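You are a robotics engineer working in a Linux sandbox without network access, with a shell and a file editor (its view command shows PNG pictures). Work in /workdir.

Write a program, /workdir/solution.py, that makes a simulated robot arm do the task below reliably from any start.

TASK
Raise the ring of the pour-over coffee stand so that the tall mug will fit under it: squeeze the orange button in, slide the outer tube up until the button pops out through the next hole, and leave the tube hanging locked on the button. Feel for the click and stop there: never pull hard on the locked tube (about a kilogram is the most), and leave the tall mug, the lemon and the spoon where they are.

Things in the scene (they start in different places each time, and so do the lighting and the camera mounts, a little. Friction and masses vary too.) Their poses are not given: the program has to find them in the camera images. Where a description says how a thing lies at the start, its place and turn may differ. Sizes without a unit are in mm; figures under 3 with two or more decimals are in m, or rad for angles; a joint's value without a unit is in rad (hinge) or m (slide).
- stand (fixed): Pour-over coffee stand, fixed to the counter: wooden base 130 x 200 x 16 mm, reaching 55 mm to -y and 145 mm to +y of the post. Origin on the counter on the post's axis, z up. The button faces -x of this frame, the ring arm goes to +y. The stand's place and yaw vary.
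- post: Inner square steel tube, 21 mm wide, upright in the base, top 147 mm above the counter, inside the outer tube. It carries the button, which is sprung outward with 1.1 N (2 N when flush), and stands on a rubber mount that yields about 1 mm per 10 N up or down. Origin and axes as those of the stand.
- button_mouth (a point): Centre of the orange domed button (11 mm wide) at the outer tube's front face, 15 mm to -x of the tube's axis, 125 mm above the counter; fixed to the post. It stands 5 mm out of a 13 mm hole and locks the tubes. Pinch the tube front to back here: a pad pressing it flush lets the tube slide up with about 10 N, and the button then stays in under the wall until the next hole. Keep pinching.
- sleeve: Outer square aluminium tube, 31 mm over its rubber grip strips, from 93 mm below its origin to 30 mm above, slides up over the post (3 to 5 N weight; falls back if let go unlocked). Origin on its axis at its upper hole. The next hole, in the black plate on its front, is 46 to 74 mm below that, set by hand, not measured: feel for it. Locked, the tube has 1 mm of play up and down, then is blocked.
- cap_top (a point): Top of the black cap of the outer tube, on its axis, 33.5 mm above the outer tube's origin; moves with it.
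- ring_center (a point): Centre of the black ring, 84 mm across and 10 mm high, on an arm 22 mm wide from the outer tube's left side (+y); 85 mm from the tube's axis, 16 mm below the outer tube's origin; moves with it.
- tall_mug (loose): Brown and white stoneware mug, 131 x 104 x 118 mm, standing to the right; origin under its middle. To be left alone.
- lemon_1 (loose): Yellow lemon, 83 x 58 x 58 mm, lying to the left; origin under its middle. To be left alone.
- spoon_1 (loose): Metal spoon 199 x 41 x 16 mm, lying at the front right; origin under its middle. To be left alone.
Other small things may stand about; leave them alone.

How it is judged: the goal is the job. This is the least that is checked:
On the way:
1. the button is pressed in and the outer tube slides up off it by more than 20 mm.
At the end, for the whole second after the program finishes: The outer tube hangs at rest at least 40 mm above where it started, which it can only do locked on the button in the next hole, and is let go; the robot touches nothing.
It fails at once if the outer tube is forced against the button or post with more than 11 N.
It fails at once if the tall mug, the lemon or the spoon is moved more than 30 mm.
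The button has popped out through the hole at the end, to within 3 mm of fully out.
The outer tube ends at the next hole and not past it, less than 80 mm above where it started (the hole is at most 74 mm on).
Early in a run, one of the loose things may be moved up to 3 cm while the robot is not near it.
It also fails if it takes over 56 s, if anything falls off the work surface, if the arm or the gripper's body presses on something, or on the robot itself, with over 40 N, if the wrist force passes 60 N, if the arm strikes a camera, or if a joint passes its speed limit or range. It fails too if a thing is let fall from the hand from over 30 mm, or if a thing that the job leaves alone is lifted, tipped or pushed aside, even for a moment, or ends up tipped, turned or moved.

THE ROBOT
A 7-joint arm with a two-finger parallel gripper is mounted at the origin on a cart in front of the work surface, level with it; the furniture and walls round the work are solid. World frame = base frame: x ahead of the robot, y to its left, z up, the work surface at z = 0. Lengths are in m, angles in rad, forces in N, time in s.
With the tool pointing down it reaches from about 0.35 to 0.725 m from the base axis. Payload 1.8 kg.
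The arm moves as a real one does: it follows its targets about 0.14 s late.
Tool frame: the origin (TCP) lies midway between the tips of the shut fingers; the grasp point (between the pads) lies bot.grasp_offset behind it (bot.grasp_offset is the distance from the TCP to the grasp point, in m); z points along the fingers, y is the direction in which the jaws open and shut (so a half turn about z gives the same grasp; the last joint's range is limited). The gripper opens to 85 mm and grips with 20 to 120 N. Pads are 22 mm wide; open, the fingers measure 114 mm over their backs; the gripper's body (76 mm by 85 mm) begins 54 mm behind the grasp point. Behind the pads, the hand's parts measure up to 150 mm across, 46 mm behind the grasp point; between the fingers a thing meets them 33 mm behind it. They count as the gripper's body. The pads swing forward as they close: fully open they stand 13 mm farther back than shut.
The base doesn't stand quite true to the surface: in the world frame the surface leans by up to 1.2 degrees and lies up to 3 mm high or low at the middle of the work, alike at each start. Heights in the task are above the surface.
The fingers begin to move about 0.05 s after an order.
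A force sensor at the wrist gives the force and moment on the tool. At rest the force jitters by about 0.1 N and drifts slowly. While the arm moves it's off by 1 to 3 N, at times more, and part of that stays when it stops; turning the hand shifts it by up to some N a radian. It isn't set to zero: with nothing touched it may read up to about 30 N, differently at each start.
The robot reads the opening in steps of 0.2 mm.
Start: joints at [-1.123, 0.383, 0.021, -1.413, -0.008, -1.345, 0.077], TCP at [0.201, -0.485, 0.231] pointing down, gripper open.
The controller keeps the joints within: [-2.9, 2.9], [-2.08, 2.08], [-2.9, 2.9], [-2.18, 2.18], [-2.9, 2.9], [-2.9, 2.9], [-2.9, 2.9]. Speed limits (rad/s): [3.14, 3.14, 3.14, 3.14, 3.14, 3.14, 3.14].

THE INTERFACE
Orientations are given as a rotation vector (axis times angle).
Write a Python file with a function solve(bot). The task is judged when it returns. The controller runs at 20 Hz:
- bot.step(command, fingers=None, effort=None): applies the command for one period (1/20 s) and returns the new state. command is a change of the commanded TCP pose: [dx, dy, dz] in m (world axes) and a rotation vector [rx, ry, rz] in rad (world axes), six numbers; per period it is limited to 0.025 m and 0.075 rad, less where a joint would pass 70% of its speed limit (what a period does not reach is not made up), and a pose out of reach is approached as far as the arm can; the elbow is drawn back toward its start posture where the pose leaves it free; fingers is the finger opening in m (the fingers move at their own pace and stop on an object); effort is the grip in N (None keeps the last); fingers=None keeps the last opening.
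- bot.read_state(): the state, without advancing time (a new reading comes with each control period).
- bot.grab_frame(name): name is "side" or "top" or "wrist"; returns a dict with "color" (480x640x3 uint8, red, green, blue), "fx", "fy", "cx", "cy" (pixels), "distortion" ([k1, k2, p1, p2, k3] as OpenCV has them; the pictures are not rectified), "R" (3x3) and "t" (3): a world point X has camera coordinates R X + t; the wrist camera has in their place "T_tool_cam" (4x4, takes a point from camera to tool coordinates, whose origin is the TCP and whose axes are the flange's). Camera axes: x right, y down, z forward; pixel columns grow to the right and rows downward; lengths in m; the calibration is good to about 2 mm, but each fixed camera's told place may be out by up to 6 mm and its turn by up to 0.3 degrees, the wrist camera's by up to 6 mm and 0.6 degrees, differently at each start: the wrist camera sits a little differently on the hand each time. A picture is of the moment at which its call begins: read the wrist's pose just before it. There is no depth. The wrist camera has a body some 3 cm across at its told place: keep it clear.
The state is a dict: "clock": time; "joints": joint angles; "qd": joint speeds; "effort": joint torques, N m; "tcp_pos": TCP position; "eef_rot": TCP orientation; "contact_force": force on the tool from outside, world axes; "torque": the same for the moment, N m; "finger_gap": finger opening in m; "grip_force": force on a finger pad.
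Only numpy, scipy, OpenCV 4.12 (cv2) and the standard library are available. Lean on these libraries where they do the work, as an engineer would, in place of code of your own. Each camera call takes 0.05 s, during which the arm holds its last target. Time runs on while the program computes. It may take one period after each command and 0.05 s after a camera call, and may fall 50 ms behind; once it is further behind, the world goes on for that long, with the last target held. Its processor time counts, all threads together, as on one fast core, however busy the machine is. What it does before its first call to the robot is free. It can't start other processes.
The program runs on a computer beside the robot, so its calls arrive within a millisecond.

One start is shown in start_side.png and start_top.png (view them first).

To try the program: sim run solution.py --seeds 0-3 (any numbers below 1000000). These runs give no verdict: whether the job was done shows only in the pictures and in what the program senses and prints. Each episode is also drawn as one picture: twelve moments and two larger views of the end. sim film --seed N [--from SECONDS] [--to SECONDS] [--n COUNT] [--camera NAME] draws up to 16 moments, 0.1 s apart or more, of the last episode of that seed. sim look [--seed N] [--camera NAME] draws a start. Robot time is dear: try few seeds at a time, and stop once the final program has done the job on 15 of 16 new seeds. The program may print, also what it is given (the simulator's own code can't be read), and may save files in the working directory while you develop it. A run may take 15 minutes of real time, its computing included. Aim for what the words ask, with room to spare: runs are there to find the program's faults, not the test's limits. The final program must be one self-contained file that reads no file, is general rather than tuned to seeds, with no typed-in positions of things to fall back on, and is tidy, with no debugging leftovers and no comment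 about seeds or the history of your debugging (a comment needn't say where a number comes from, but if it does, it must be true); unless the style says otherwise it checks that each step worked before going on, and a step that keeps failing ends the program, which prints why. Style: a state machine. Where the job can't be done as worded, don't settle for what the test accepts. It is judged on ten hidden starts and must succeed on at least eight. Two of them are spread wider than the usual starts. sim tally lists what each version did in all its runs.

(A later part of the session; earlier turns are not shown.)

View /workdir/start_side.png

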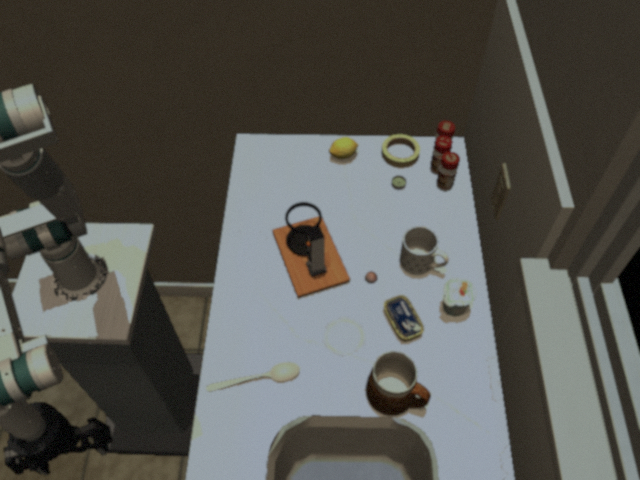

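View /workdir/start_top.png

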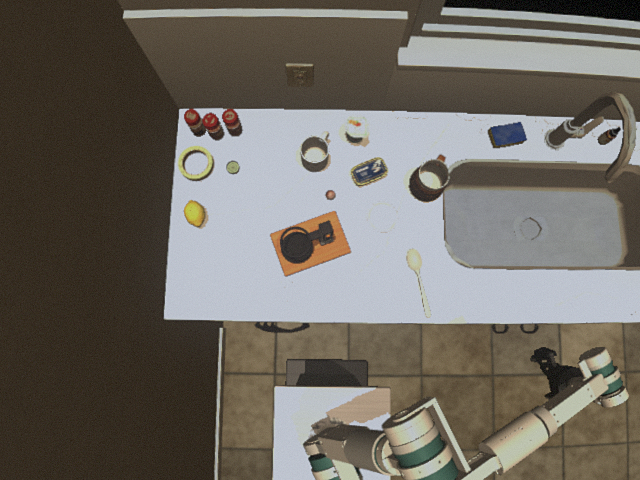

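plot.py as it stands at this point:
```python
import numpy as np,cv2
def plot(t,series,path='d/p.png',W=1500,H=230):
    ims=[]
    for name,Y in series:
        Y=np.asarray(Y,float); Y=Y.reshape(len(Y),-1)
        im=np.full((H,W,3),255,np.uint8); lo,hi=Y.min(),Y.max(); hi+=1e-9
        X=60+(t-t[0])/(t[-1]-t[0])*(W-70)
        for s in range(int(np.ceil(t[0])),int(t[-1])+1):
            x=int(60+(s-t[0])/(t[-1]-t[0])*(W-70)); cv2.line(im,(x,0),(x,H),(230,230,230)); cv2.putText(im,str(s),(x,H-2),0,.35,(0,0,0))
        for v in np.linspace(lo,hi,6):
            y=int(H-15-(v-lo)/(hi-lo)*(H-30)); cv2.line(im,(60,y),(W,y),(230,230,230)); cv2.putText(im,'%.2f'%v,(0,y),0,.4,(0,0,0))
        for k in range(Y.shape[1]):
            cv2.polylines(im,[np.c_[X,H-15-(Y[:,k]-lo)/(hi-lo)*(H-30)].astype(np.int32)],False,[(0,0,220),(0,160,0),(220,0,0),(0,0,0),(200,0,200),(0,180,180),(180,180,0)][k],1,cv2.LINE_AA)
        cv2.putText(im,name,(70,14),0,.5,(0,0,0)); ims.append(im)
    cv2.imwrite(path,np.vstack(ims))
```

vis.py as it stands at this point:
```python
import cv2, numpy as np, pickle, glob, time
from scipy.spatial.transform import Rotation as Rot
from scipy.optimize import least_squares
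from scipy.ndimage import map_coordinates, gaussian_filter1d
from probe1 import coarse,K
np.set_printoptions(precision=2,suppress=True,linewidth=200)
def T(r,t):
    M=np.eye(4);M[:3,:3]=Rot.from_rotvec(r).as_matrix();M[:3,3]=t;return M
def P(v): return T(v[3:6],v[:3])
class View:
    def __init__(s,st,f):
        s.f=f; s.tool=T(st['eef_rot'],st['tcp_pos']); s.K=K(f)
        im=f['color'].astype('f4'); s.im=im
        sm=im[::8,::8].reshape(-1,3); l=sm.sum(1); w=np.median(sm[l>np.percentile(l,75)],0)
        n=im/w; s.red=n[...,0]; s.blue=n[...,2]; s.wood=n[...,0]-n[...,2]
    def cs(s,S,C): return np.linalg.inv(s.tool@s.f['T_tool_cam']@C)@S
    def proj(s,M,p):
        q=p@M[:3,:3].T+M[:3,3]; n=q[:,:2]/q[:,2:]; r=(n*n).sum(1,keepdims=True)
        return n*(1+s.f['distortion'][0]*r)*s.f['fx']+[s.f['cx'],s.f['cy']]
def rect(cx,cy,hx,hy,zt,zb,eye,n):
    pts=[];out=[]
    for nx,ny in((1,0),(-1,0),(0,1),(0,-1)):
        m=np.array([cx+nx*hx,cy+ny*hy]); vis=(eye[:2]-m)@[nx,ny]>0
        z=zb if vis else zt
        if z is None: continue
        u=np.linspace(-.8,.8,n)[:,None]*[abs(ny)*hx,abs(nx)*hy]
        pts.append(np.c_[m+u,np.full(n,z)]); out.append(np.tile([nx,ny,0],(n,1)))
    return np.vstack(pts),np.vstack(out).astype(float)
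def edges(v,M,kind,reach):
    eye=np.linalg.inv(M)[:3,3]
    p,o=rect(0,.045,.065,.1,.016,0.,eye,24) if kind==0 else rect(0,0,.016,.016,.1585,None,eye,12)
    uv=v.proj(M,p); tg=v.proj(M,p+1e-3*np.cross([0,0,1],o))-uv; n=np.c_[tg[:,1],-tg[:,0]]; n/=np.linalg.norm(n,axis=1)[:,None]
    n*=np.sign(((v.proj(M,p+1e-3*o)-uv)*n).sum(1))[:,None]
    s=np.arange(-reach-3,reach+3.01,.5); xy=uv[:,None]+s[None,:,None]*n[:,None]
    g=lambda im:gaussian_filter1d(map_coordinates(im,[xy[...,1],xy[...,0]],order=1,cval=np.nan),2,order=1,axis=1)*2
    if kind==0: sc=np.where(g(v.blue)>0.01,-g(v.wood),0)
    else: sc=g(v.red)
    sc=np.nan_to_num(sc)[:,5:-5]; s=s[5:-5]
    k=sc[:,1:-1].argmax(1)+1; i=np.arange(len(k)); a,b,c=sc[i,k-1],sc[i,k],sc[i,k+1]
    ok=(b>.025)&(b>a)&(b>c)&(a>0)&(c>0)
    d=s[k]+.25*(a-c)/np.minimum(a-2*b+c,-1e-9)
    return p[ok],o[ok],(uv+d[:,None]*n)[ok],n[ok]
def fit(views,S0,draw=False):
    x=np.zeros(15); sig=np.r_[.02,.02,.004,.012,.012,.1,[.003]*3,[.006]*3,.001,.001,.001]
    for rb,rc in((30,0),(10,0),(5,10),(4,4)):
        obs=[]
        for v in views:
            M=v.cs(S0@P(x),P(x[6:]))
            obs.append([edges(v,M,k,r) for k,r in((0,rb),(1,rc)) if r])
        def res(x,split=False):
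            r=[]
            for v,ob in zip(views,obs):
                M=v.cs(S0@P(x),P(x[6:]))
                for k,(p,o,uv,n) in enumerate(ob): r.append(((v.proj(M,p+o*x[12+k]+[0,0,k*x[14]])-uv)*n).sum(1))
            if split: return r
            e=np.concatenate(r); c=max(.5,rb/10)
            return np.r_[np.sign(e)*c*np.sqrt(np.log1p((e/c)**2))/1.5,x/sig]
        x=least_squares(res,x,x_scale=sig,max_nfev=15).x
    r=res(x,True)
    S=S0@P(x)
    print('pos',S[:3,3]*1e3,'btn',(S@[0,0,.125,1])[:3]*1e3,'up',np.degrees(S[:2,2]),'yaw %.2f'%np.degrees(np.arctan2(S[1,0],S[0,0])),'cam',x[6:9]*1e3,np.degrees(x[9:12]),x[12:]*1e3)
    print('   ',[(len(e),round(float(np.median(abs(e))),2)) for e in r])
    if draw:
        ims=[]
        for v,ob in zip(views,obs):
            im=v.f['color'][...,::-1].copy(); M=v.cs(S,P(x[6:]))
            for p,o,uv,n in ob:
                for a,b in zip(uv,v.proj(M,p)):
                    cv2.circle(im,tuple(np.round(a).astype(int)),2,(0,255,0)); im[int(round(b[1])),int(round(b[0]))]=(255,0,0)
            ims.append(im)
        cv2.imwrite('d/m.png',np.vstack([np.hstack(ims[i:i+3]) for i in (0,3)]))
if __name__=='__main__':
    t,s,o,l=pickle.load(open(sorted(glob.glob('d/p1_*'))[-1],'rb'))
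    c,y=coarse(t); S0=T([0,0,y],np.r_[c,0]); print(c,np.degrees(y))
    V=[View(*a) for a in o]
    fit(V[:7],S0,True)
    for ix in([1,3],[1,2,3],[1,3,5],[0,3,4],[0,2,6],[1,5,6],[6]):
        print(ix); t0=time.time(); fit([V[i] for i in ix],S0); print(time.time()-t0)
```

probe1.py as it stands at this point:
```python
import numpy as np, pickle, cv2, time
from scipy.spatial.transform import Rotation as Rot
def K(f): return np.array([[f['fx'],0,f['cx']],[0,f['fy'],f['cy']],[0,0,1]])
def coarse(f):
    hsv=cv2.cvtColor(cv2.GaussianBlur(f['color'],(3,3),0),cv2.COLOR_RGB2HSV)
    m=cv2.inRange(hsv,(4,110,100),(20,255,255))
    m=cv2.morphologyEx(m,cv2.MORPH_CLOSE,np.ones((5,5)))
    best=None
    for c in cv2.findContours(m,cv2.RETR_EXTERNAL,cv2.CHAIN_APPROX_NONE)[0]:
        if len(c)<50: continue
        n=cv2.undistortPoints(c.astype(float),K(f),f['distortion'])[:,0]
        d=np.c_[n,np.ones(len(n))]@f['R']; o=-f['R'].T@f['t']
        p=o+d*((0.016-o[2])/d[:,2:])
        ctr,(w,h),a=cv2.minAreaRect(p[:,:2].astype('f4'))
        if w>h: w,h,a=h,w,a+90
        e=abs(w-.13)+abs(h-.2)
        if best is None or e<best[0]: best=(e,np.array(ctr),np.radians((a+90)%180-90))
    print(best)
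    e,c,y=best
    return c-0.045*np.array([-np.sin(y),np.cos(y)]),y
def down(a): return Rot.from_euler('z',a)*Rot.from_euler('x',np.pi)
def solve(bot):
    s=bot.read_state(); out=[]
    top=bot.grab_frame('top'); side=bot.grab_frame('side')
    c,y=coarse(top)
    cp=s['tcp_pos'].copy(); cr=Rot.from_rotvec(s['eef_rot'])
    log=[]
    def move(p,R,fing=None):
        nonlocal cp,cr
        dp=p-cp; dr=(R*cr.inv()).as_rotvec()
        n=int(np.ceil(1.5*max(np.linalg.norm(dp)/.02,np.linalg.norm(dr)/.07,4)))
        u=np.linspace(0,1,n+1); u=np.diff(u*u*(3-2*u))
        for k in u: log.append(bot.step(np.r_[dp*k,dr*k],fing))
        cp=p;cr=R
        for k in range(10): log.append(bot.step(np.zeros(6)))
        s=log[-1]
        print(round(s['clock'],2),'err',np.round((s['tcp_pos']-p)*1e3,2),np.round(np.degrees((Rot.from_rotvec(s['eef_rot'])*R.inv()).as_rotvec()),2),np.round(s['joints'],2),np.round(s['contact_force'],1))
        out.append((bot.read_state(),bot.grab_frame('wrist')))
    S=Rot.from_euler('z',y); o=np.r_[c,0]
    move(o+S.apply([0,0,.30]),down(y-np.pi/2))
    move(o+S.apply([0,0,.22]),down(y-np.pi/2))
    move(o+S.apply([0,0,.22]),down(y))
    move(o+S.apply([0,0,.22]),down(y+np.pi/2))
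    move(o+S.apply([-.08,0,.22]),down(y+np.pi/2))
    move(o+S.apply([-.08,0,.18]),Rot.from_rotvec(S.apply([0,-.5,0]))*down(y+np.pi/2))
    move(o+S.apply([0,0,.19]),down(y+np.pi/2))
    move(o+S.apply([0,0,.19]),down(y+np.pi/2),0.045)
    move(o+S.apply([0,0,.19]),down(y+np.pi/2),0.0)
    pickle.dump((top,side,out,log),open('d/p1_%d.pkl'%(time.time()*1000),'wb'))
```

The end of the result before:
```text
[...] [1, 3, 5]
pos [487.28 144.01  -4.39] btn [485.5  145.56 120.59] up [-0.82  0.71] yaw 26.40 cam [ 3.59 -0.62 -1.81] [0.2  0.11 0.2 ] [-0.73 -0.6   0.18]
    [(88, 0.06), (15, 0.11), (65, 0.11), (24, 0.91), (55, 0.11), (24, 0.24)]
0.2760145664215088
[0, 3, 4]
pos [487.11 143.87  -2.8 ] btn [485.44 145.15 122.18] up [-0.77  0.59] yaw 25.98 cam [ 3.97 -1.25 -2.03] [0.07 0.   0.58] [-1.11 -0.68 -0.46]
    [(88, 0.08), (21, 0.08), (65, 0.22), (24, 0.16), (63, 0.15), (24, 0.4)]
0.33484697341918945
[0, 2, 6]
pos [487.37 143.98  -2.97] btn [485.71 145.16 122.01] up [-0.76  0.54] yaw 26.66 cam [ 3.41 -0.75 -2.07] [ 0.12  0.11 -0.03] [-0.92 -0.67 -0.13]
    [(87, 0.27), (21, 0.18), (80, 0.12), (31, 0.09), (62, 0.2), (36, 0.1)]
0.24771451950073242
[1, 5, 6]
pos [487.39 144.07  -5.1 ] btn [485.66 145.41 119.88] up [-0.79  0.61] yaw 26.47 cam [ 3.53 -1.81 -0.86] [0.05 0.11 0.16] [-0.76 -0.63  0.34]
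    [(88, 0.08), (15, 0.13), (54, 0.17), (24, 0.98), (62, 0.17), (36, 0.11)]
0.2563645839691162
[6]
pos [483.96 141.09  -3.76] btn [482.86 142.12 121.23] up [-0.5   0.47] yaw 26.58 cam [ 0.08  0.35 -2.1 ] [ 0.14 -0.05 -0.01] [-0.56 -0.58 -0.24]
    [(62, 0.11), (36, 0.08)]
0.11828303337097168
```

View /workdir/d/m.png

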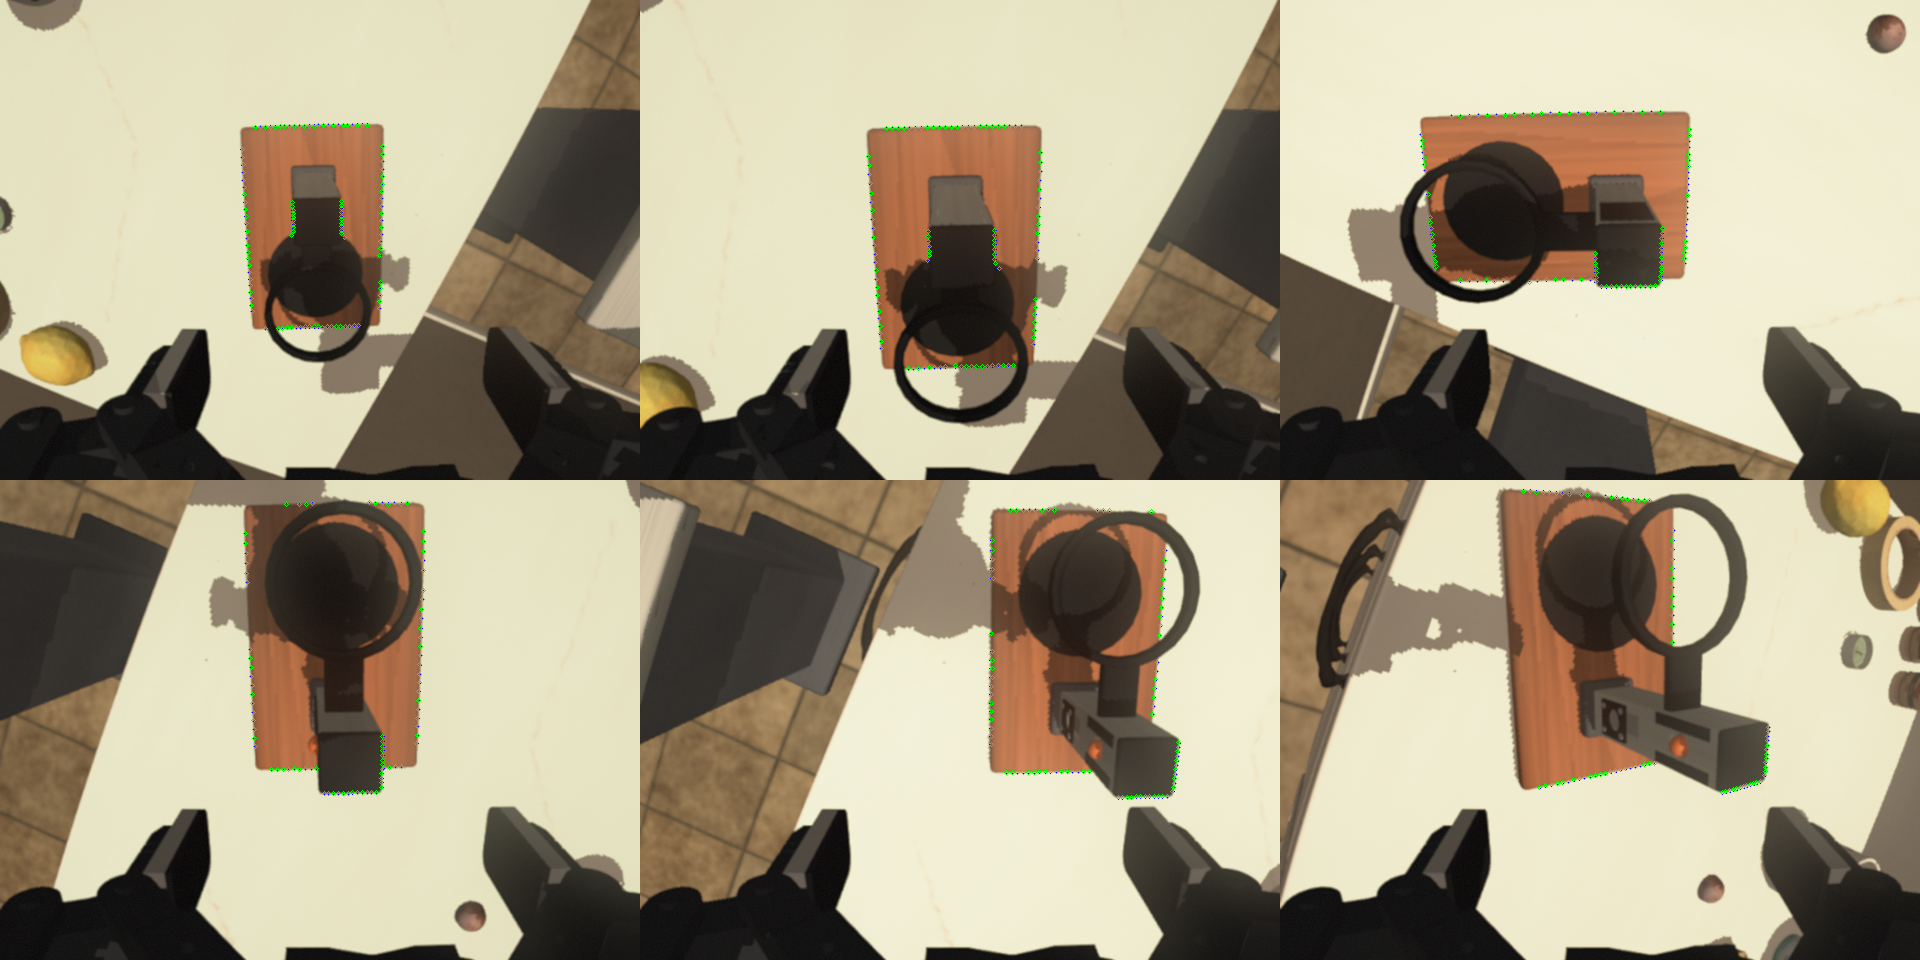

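```bash
cd /workdir; python3 - <<'E'
v=open('vis.py').read().split("if __name__")[0].replace("from probe1 import coarse,K\n","").replace("    if draw:","    return S\n    if draw:")
p=open('probe1.py').read().split("def solve")[0]
open('probe2.py','w').write(p+v+'''
def solve(bot):
    s=bot.read_state(); out=[]; log=[]; frames=[]
    top=bot.grab_frame('top'); c,y=coarse(top); ph=['a']; cum=np.zeros(6)
    def step(d,f=None,e=None):
        nonlocal s
        cum[:]+=d; s=bot.step(d,f,e); log.append(dict(s,cmd=cum.copy(),ph=ph[0])); return s
    def err(p,R): return np.r_[p-s['tcp_pos'],(R*Rot.from_rotvec(s['eef_rot']).inv()).as_rotvec()]
    def move(p,R,fing=None,v=.02,servo=0,wait=7):
        d=err(p,R)
        n=int(np.ceil(1.5*max(np.linalg.norm(d[:3])/v,np.linalg.norm(d[3:])/.07,6)))
        u=np.linspace(0,1,n+1); u=np.diff(u*u*(3-2*u))
        for k in u: step(d*k,fing)
        for k in range(wait): step(np.zeros(6))
        for k in range(servo): step(.15*err(p,R))
        e=err(p,R); print(round(s['clock'],2),e[:3]*1e3,np.degrees(e[3:]),s['joints'])
    def look(): out.append((bot.read_state(),bot.grab_frame('wrist')))
    S=Rot.from_euler('z',y); o=np.r_[c,0]
    move(o+S.apply([0,0,.25]),down(y-np.pi/2)); look()
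    move(o+S.apply([0,0,.25]),down(y),wait=0)
    move(o+S.apply([.06,0,.22]),down(y+np.pi/2)); look()
    move(o+S.apply([0,0,.2]),down(y+np.pi/2)); look()
    M=fit([View(*a) for a in out],T([0,0,y],o))
    S=Rot.from_matrix(M[:3,:3]); o=M[:3,3]; G=S*down(np.pi/2); A=S.as_matrix()
    move(o+S.apply([0,0,.175]),G,.056,servo=10,wait=4); look()
    ph[0]='down'
    move(o+S.apply([0,0,.1143]),G,.056,v=.004,servo=25,wait=4); look()
    for k in range(8): step(np.zeros(6))
    F0=np.mean([l['contact_force'] for l in log[-6:]],0);M0=np.mean([l['torque'] for l in log[-6:]],0)
    F=lambda: A.T@(s['contact_force']-F0)
    def comply(vz,f=None,e=None,g=3e-5):
        f_=F(); d=g*np.sign(f_)*np.maximum(abs(f_)-.5,0); d[2]=vz*.05
        step(np.r_[A@d,0,0,0],f,e)
    ph[0]='close'
    for g in np.r_[np.linspace(.056,.042,5),np.arange(.042,.028,-.0003)]: comply(0,g,20)
    for k in range(10): comply(0,0.0,20)
    for k in range(20): comply(0,0.0,50)
    look()
    ph[0]='lift'; z0=A[:,2]@s['tcp_pos']
    while s['clock']<50:
        h=A[:,2]@s['tcp_pos']-z0
        comply(.002 if h<.01 else .008 if h<.036 else .003)
        if F()[2]<-(13 if h<.02 else 10) or h>.077: break
    ph[0]='stop'
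    for k in range(15): comply(0)
    look()
    ph[0]='lower'
    for k in range(80):
        comply(-.002)
        if F()[2]>1: break
    ph[0]='open'
    for k in range(10): comply(0)
    for g in np.arange(.029,.056,.001): comply(0,g,20)
    look()
    move(o+S.apply([0,0,.26]),G,v=.006);look()
    move(o+S.apply([-.07,0,.26]),G,v=.006);look()
    pickle.dump((M,F0,M0,out,log),open('d/p2_%d.pkl'%(time.time()*1000),'wb'))
''')
E
cat > show2.py <<'E'
import cv2,numpy as np,pickle,glob,sys
from plot import plot
from scipy.spatial.transform import Rotation as Rot
M,F0,M0,o,l=pickle.load(open(sorted(glob.glob('d/p2_*'))[-1],'rb'))
l=[x for x in l if x['ph']!='a']; k=max(i for i,x in enumerate(l) if x['ph']=='lower')+40; l=l[20:k]
g=lambda k:np.array([x[k] for x in l]); A=M[:3,:3]
p=(g('tcp_pos')-M[:3,3])@A*1e3; c=(g('cmd')[:,:3]-g('cmd')[25,:3])@A*1e3+p[25]
r=np.degrees((Rot.from_matrix(A).inv()*Rot.from_rotvec(g('eef_rot'))*(Rot.from_euler('z',np.pi/2)*Rot.from_euler('x',np.pi)).inv()).as_rotvec())
plot(g('clock'),[('xy',p[:,:2]),('z',p[:,2]),('cmd-p',c-p),('F',(g('contact_force')-F0)@A),('M',(g('torque')-M0)@A),('rot',r),('gap,grip',np.c_[g('finger_gap')*1e3,g('grip_force')])],H=200)
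im=[f['color'][...,::-1] for _,f in o[-6:]]
cv2.imwrite('d/m.png',np.vstack([np.hstack(im[i:i+3]) for i in (0,3)]))
E
sim run probe2.py --seeds 2; python3 show2.py
```

View /workdir/d/p.png

View /workdir/d/m.png

```text
seed 2: ran (42.52 s, 0.12 s of it while the program computed)
  peaks (forces smoothed over 0.04 s; joint_speed as a share of its limit): {'wrist_N': 16.24, 'joint_speed': 0.49}
  printed:
    (0.00251425981521608, array([0.5 , 0.04]), np.float64(-0.40821918558337894))
    2.5 [ 6.94  5.86 -2.16] [-0.13 -0.7   0.51] [-0.11  0.24  0.21 -1.55 -0.05 -1.37  2.09]
    4.25 [-2.06 -2.54 -1.56] [-0.06  0.11  1.13] [-0.13  0.24  0.26 -1.55 -0.06 -1.35  0.56]
    6.35 [1.92 0.63 2.01] [ 0.17  0.03 -1.56] [-0.19  0.37  0.29 -1.47 -0.11 -1.32 -1.08]
    7.2 [-2.2  -0.75 -0.21] [-0.15  0.21  0.09] [-0.09  0.28  0.21 -1.65 -0.06 -1.22 -1.04]
    pos [472.87  -5.9   -3.57] btn [471.49  -4.77 121.42] up [-0.63  0.52] yaw -23.17 cam [-0.49 -3.36 -3.14] [-0.02 -0.27  0.15] [-0.87 -0.5   0.35]
        [(85, 0.11), (10, 0.03), (68, 0.14), (24, 0.19), (77, 0.09), (34, 0.14)]
    8.52 [0.95 0.15 0.97] [ 0.02 -0.13  0.  ] [-0.02  0.29  0.11 -1.72 -0.05 -1.13 -1.05]
    11.17 [0.87 0.09 0.34] [ 0.01 -0.12 -0.  ] [ 0.06  0.37  0.01 -1.79 -0.02 -0.97 -1.08]
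    39.87 [-0.03 -0.42  0.03] [ 0.01 -0.   -0.08] [ 0.1   0.25 -0.03 -1.53 -0.   -1.35 -1.09]
    41.17 [ 0.11  0.33 -0.15] [ 0.04 -0.03  0.02] [ 0.19  0.11 -0.03 -1.71 -0.01 -1.32 -1.01]
seed 2 drawn, picture: /workdir/pics/film_3_2.png
1 run
```

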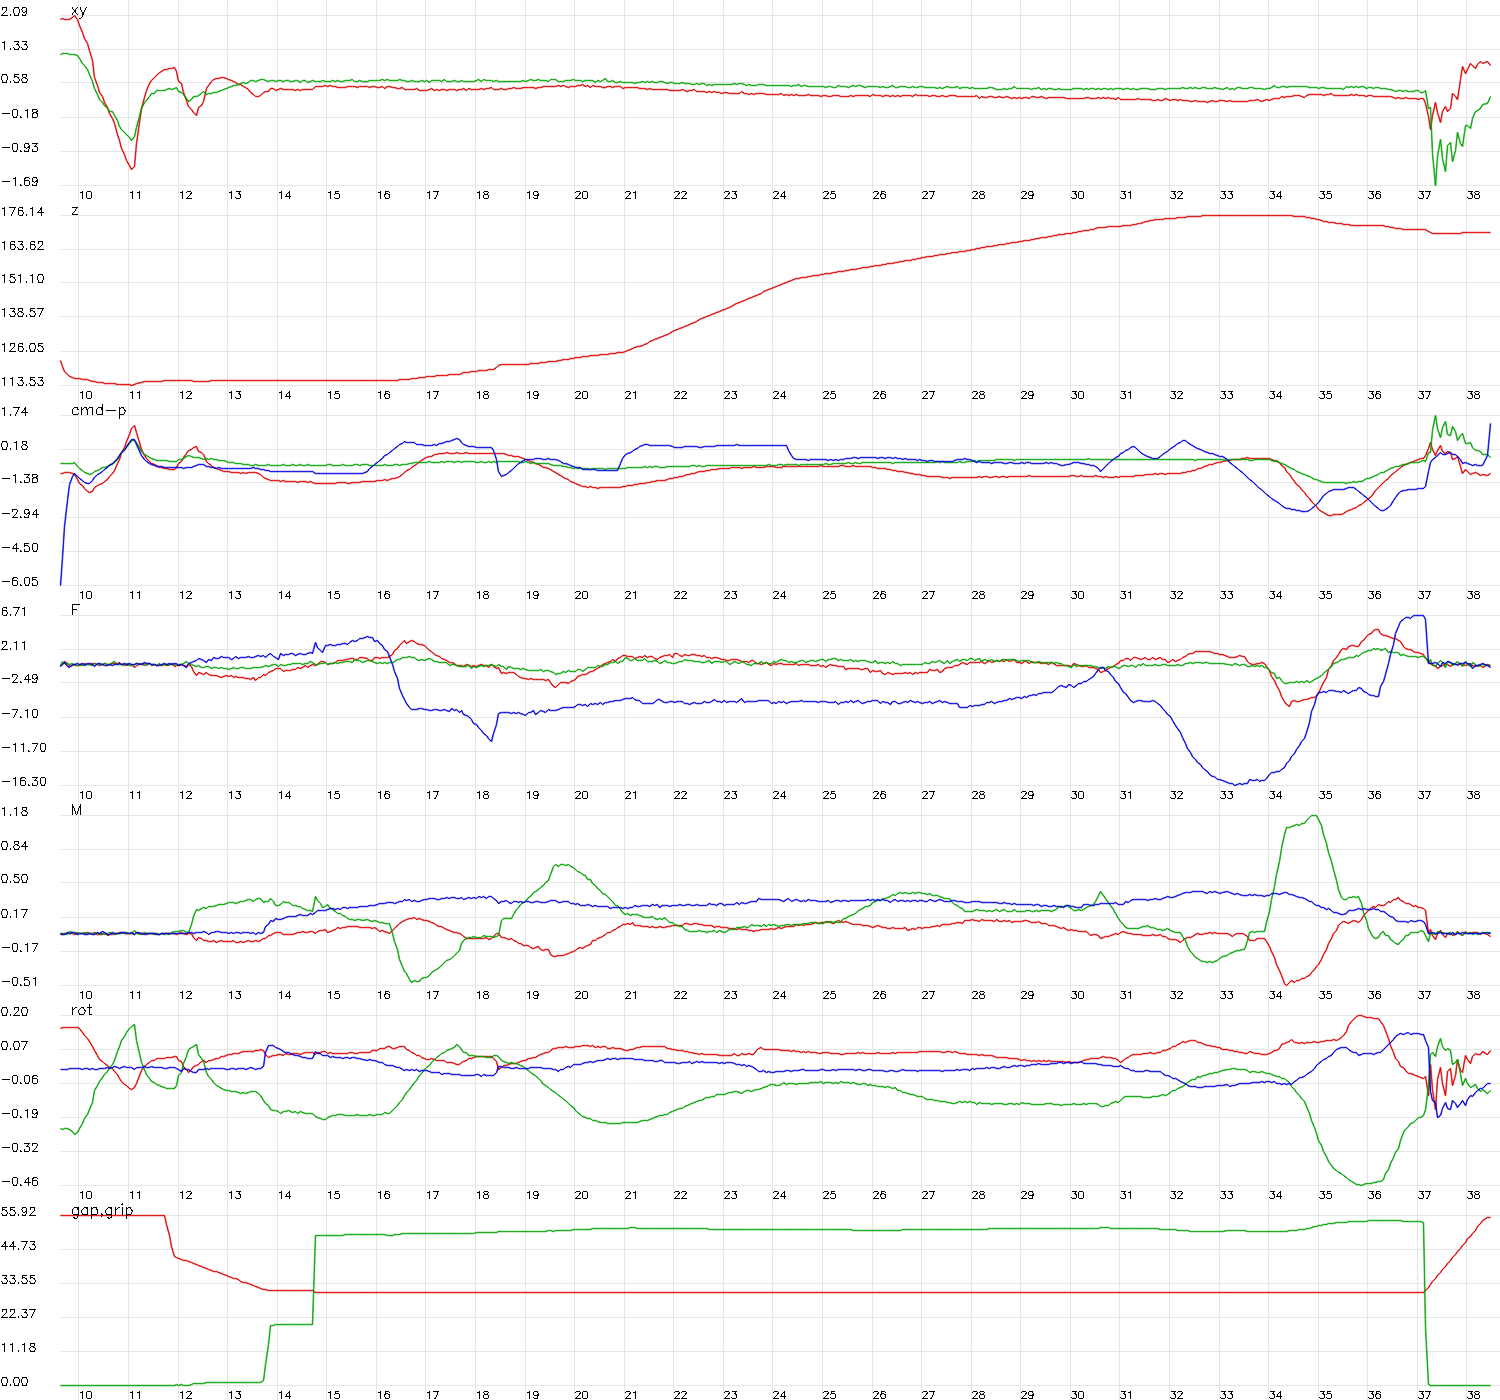

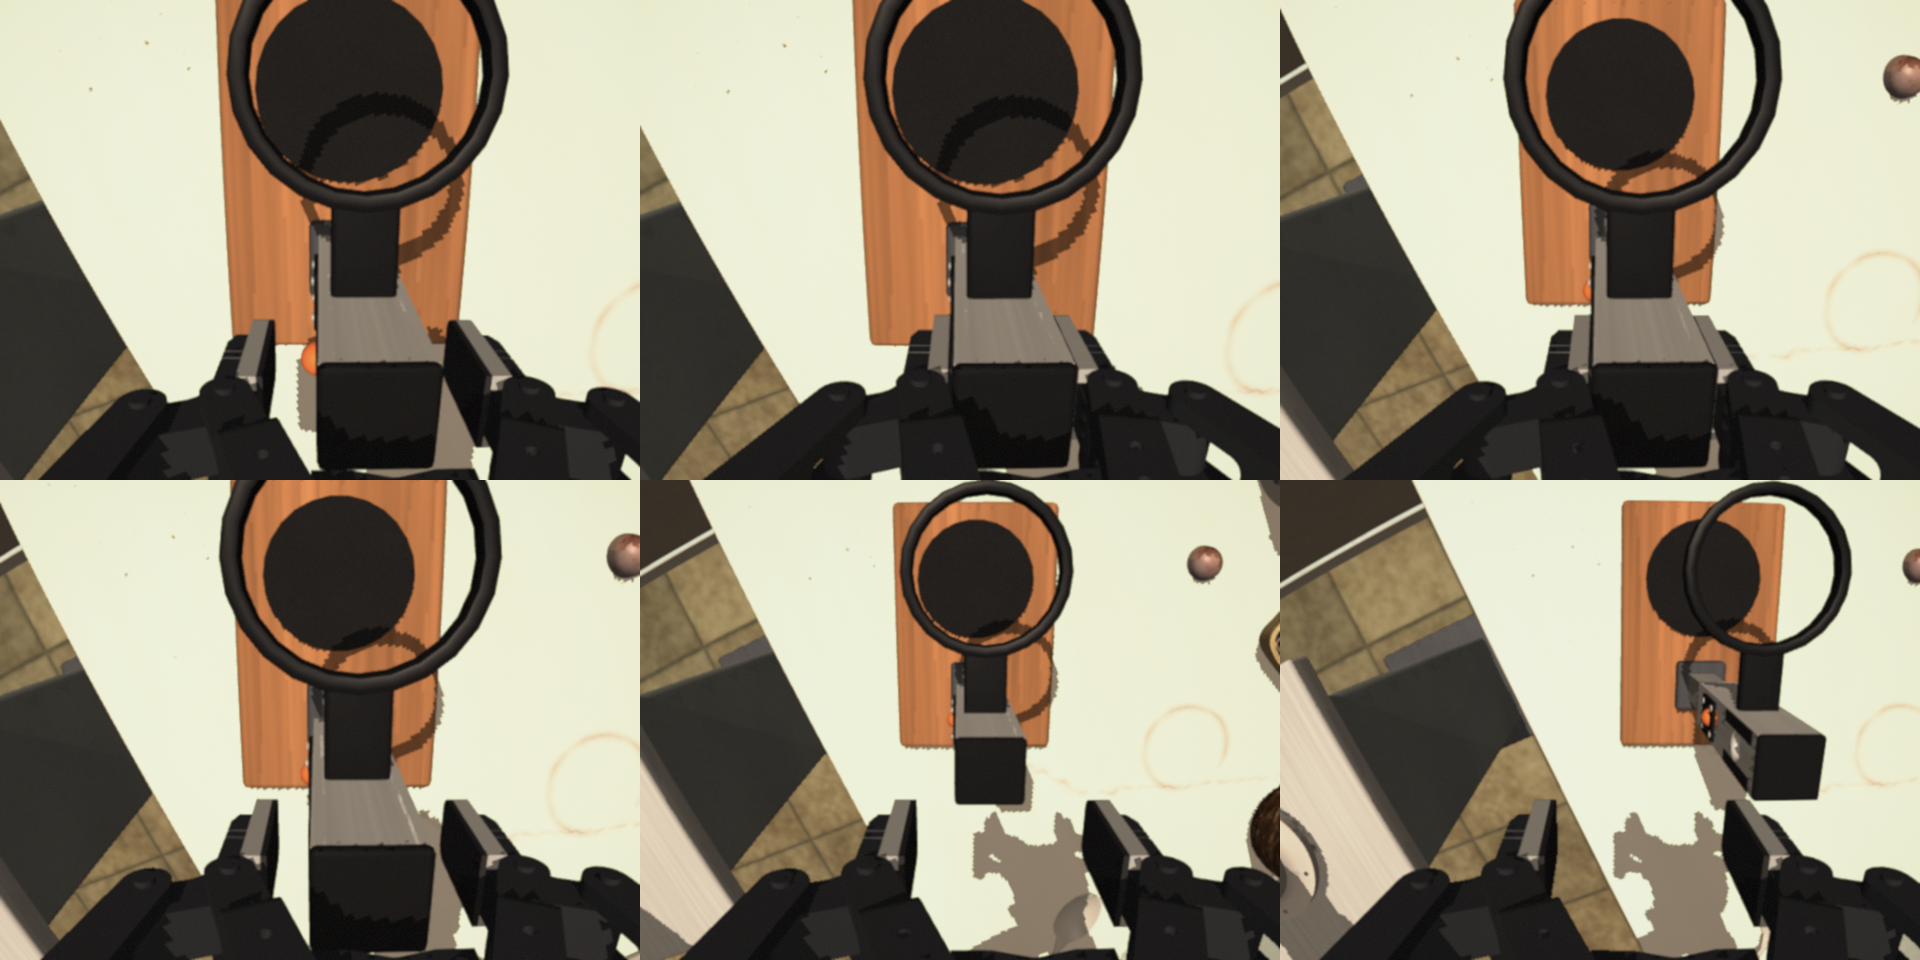

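```bash
cd /workdir; cat >> show2.py <<'E'
np.set_printoptions(precision=2,suppress=True,linewidth=200)
F=(g('contact_force')-F0)@A
for i in range(len(l)):
    t=l[i]['clock']
    if (15.5<t<19 or 27.4<t<37.6) and i%2==0: print('%.2f'%t,l[i]['ph'],'%.2f %.2f'%(p[i,2]-114.3,c[i,2]-114.3),F[i],l[i]['finger_gap'])
E
python3 show2.py
```

```text
15.57 close 0.99 0.06 [0.72 0.69 3.18] 0.030438000000000003
15.67 close 0.99 0.06 [0.96 0.6  3.49] 0.030438000000000003
15.82 lift 1.00 0.16 [0.85 0.5  3.74] 0.030438000000000003
15.92 lift 0.99 0.36 [0.57 0.42 3.63] 0.030438000000000003
16.02 lift 0.98 0.56 [1.01 0.13 3.29] 0.030438000000000003
16.12 lift 1.01 0.76 [0.93 0.2  2.61] 0.030438000000000003
16.22 lift 1.02 0.96 [0.91 0.17 1.72] 0.030438000000000003
16.32 lift 1.02 1.16 [1.42 0.3  0.02] 0.030438000000000003
16.42 lift 1.05 1.36 [ 2.19  0.67 -1.84] 0.030438000000000003
16.52 lift 1.11 1.56 [ 3.04  0.95 -4.25] 0.030438000000000003
16.62 lift 1.28 1.76 [ 2.83  0.99 -5.33] 0.030438000000000003
16.72 lift 1.47 1.96 [ 3.28  1.01 -6.04] 0.030438000000000003
16.82 lift 1.76 2.16 [ 2.86  0.69 -6.07] 0.030438000000000003
16.92 lift 1.99 2.36 [ 2.72  0.67 -5.95] 0.030438000000000003
17.02 lift 2.22 2.56 [ 2.33  0.71 -6.07] 0.030438000000000003
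17.12 lift 2.42 2.76 [ 1.74  0.74 -6.16] 0.030438000000000003
17.22 lift 2.59 2.96 [ 1.26  0.44 -6.11] 0.030438000000000003
17.32 lift 2.72 3.16 [ 0.85  0.3  -6.18] 0.030438000000000003
17.42 lift 2.84 3.36 [ 0.54  0.21 -6.15] 0.030438000000000003
17.52 lift 2.99 3.56 [ 0.31 -0.04 -6.01] 0.030438000000000003
17.62 lift 3.07 3.76 [-0.09 -0.19 -6.08] 0.030438000000000003
17.72 lift 3.49 3.96 [-0.18 -0.28 -6.17] 0.030438000000000003
17.82 lift 3.82 4.16 [-0.04 -0.3  -6.87] 0.030438000000000003
17.92 lift 4.07 4.36 [-0.31 -0.5  -7.43] 0.030438000000000003
18.02 lift 4.29 4.56 [-0.29 -0.45 -8.16] 0.030438000000000003
18.12 lift 4.49 4.76 [-0.03 -0.19 -8.99] 0.030438000000000003
18.22 lift 4.70 4.96 [-0.19 -0.07 -9.62] 0.030438000000000003
18.32 lift 4.92 5.16 [  0.07  -0.03 -10.47] 0.030438000000000003
18.42 lift 5.68 5.36 [-0.49 -0.3  -8.06] 0.030438000000000003
18.52 lift 6.65 5.56 [-1.17 -0.25 -6.52] 0.030438000000000003
18.62 lift 6.73 5.76 [-1.18 -0.6  -6.48] 0.030438000000000003
18.72 lift 6.75 5.96 [-1.04 -0.35 -6.62] 0.030438000000000003
18.82 lift 6.74 6.16 [-1.4  -0.56 -6.59] 0.030438000000000003
18.92 lift 6.78 6.36 [-1.82 -0.69 -6.62] 0.030438000000000003
27.42 lift 47.28 46.91 [-0.96  0.32 -5.17] 0.030438000000000003
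27.52 lift 47.59 47.21 [-0.43  0.49 -5.12] 0.030438000000000003
27.62 lift 47.89 47.51 [-0.37  0.41 -5.24] 0.030438000000000003
27.72 lift 48.12 47.81 [-0.12  0.7  -5.32] 0.030438000000000003
27.82 lift 48.39 48.11 [ 0.24  0.67 -5.8 ] 0.030438000000000003
27.92 lift 48.69 48.41 [ 0.05  0.57 -5.82] 0.030438000000000003
28.02 lift 49.05 48.71 [ 0.22  0.79 -5.73] 0.030438000000000003
28.12 lift 49.42 49.01 [ 0.24  0.63 -5.61] 0.030438000000000003
28.22 lift 49.74 49.31 [ 0.36  0.42 -5.4 ] 0.030438000000000003
28.32 lift 50.06 49.61 [ 0.24  0.59 -5.19] 0.030438000000000003
28.42 lift 50.38 49.91 [ 0.34  0.67 -5.03] 0.030438000000000003
28.52 lift 50.66 50.21 [ 0.52  0.62 -5.08] 0.030438000000000003
28.62 lift 50.95 50.51 [ 0.55  0.64 -4.95] 0.030438000000000003
28.72 lift 51.28 50.81 [ 0.71  0.5  -4.87] 0.030438000000000003
28.82 lift 51.56 51.11 [ 0.49  0.66 -4.67] 0.030438000000000003
28.92 lift 51.87 51.41 [ 0.28  0.5  -4.5 ] 0.030438000000000003
29.02 lift 52.14 51.71 [ 0.1   0.53 -4.53] 0.030438000000000003
29.12 lift 52.47 52.01 [ 0.42  0.52 -4.42] 0.030438000000000003
29.22 lift 52.77 52.31 [ 0.47  0.31 -4.12] 0.030438000000000003
29.32 lift 53.08 52.61 [ 0.24  0.28 -4.17] 0.030438000000000003
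29.42 lift 53.37 52.91 [ 0.17  0.24 -3.93] 0.030438000000000003
29.52 lift 53.66 53.21 [ 0.09  0.24 -3.84] 0.030438000000000003
29.62 lift 53.95 53.51 [ 0.32  0.22 -3.79] 0.030438000000000003
29.72 lift 54.30 53.81 [-0.17  0.24 -3.29] 0.030438000000000003
29.82 lift 54.66 54.11 [-0.13  0.13 -2.82] 0.030438000000000003
29.92 lift 54.95 54.41 [-0.14 -0.15 -3.11] 0.030438000000000003
30.02 lift 55.19 54.71 [-0.27 -0.35 -2.78] 0.030438000000000003
30.12 lift 55.46 55.01 [-0.02 -0.22 -2.89] 0.030438000000000003
30.22 lift 55.78 55.31 [-0.27 -0.06 -2.55] 0.030438000000000003
30.32 lift 56.14 55.61 [-0.18 -0.08 -2.27] 0.030438000000000003
30.42 lift 56.47 55.91 [-0.38 -0.1  -1.87] 0.030438000000000003
30.52 lift 56.81 56.21 [-0.58 -0.25 -1.2 ] 0.030438000000000003
30.62 lift 57.35 56.51 [-1.13 -0.48 -0.37] 0.030438000000000003
30.72 lift 57.41 56.81 [-0.82 -0.59 -0.81] 0.030438000000000003
30.82 lift 57.51 57.11 [-0.35 -0.35 -1.3 ] 0.030438000000000003
30.92 lift 57.61 57.41 [ 0.04 -0.28 -2.28] 0.030438000000000003
31.02 lift 57.75 57.71 [ 0.55 -0.35 -3.08] 0.030438000000000003
31.12 lift 57.89 58.01 [ 0.82 -0.14 -3.96] 0.030438000000000003
31.22 lift 58.06 58.31 [ 0.54 -0.18 -4.88] 0.030438000000000003
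31.32 lift 58.37 58.61 [ 0.93 -0.37 -4.98] 0.030438000000000003
31.42 lift 58.88 58.91 [ 0.64 -0.14 -4.89] 0.030438000000000003
31.52 lift 59.34 59.21 [ 0.99 -0.09 -5.06] 0.030438000000000003
31.62 lift 59.73 59.51 [ 0.65 -0.13 -4.93] 0.030438000000000003
31.72 lift 60.07 59.81 [ 0.69 -0.03 -5.01] 0.030438000000000003
31.82 lift 60.25 60.11 [ 0.9  -0.07 -5.6 ] 0.030438000000000003
31.92 lift 60.40 60.41 [ 0.72 -0.04 -6.42] 0.030438000000000003
32.02 lift 60.52 60.71 [ 0.45 -0.19 -7.03] 0.030438000000000003
32.12 lift 60.67 61.01 [ 0.43 -0.17 -8.24] 0.030438000000000003
32.22 lift 60.81 61.31 [ 0.64 -0.08 -9.13] 0.030438000000000003
32.32 lift 61.01 61.61 [  1.03   0.18 -10.65] 0.030438000000000003
32.42 stop 61.21 61.61 [  1.54   0.24 -11.85] 0.030438000000000003
32.52 stop 61.36 61.61 [  1.71   0.26 -12.84] 0.030438000000000003
32.62 stop 61.45 61.61 [  1.8    0.22 -13.54] 0.030438000000000003
32.72 stop 61.54 61.61 [  1.77   0.27 -14.27] 0.030438000000000003
32.82 stop 61.62 61.61 [  1.8    0.1  -14.82] 0.030438000000000003
32.92 stop 61.69 61.61 [  1.43   0.09 -15.13] 0.030438000000000003
33.02 stop 61.76 61.61 [  1.34   0.13 -15.54] 0.030438000000000003
33.17 lower 61.81 61.51 [  1.12   0.07 -16.03] 0.030438000000000003
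33.27 lower 61.81 61.31 [  1.01  -0.07 -16.05] 0.030438000000000003
33.37 lower 61.84 61.11 [  1.06   0.03 -16.24] 0.030438000000000003
33.47 lower 61.82 60.91 [  1.07   0.03 -16.18] 0.030438000000000003
33.57 lower 61.81 60.71 [  0.46  -0.22 -16.06] 0.030438000000000003
33.67 lower 61.82 60.51 [  0.06  -0.17 -15.64] 0.030438000000000003
33.77 lower 61.83 60.31 [  0.2   -0.06 -15.61] 0.030438000000000003
33.87 lower 61.80 60.11 [  0.23  -0.14 -15.69] 0.030438000000000003
33.97 lower 61.83 59.91 [ -0.2   -0.44 -15.42] 0.030438000000000003
34.07 lower 61.79 59.71 [ -1.57  -1.04 -14.56] 0.030438000000000003
34.17 lower 61.75 59.51 [ -2.89  -1.92 -14.46] 0.030438000000000003
34.27 lower 61.72 59.31 [ -4.28  -2.19 -14.22] 0.030438000000000003
34.37 lower 61.64 59.11 [ -5.45  -2.53 -13.45] 0.030438000000000003
34.47 lower 61.50 58.91 [ -5.05  -2.37 -12.51] 0.030438000000000003
34.57 lower 61.34 58.71 [ -5.02  -2.36 -11.51] 0.030438000000000003
34.67 lower 61.20 58.51 [ -4.81  -2.29 -10.46] 0.030438000000000003
34.77 lower 61.01 58.31 [-4.75 -2.22 -9.16] 0.030438000000000003
34.87 lower 60.65 58.11 [-4.51 -2.24 -6.38] 0.030438000000000003
34.97 lower 60.28 57.91 [-4.18 -1.87 -4.28] 0.030438000000000003
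35.07 lower 59.81 57.71 [-3.04 -1.47 -3.81] 0.030438000000000003
35.17 lower 59.36 57.51 [-1.71 -0.78 -3.8 ] 0.030438000000000003
35.27 lower 59.03 57.31 [-0.17 -0.27 -3.52] 0.030438000000000003
35.37 lower 58.76 57.11 [ 0.92  0.27 -3.67] 0.030438000000000003
35.47 lower 58.60 56.91 [ 2.    0.72 -3.76] 0.030438000000000003
35.57 lower 58.34 56.71 [ 2.09  0.77 -3.81] 0.030438000000000003
35.67 lower 58.09 56.51 [ 2.55  1.   -3.61] 0.030438000000000003
35.77 lower 57.99 56.31 [ 2.5   1.29 -3.45] 0.030438000000000003
35.87 lower 57.97 56.11 [ 3.06  1.49 -3.3 ] 0.030438000000000003
35.97 lower 57.95 55.91 [ 3.73  1.73 -3.74] 0.030438000000000003
36.07 lower 57.96 55.71 [ 4.17  1.85 -4.14] 0.030438000000000003
36.17 lower 57.98 55.51 [ 4.7   2.06 -4.38] 0.030438000000000003
36.27 lower 57.94 55.31 [ 4.22  1.88 -2.97] 0.030438000000000003
36.37 lower 57.69 55.11 [ 3.91  2.18 -1.29] 0.030438000000000003
36.47 lower 57.30 54.91 [3.65 1.71 1.43] 0.030438000000000003
36.57 open 56.93 54.91 [3.59 1.62 4.22] 0.030438000000000003
36.67 open 56.69 54.91 [3.13 1.29 5.8 ] 0.030438000000000003
36.77 open 56.62 54.91 [2.16 1.18 6.35] 0.030438000000000003
36.87 open 56.58 54.91 [2.03 1.12 6.28] 0.030438000000000003
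36.97 open 56.57 54.91 [1.59 1.04 6.7 ] 0.030438000000000003
37.07 open 56.56 54.91 [1.44 1.07 6.6 ] 0.030438000000000003
37.17 open 56.43 54.91 [0.82 0.95 6.07] 0.031122
37.27 open 55.36 54.91 [0.15 0.69 0.21] 0.033003000000000005
37.37 open 55.11 54.91 [-0.09 -0.22  0.32] 0.034884000000000005
37.47 open 54.89 54.91 [-0.26  0.55 -0.28] 0.036936000000000004
37.57 open 54.97 54.91 [-0.05 -0.46  0.18] 0.038988
```

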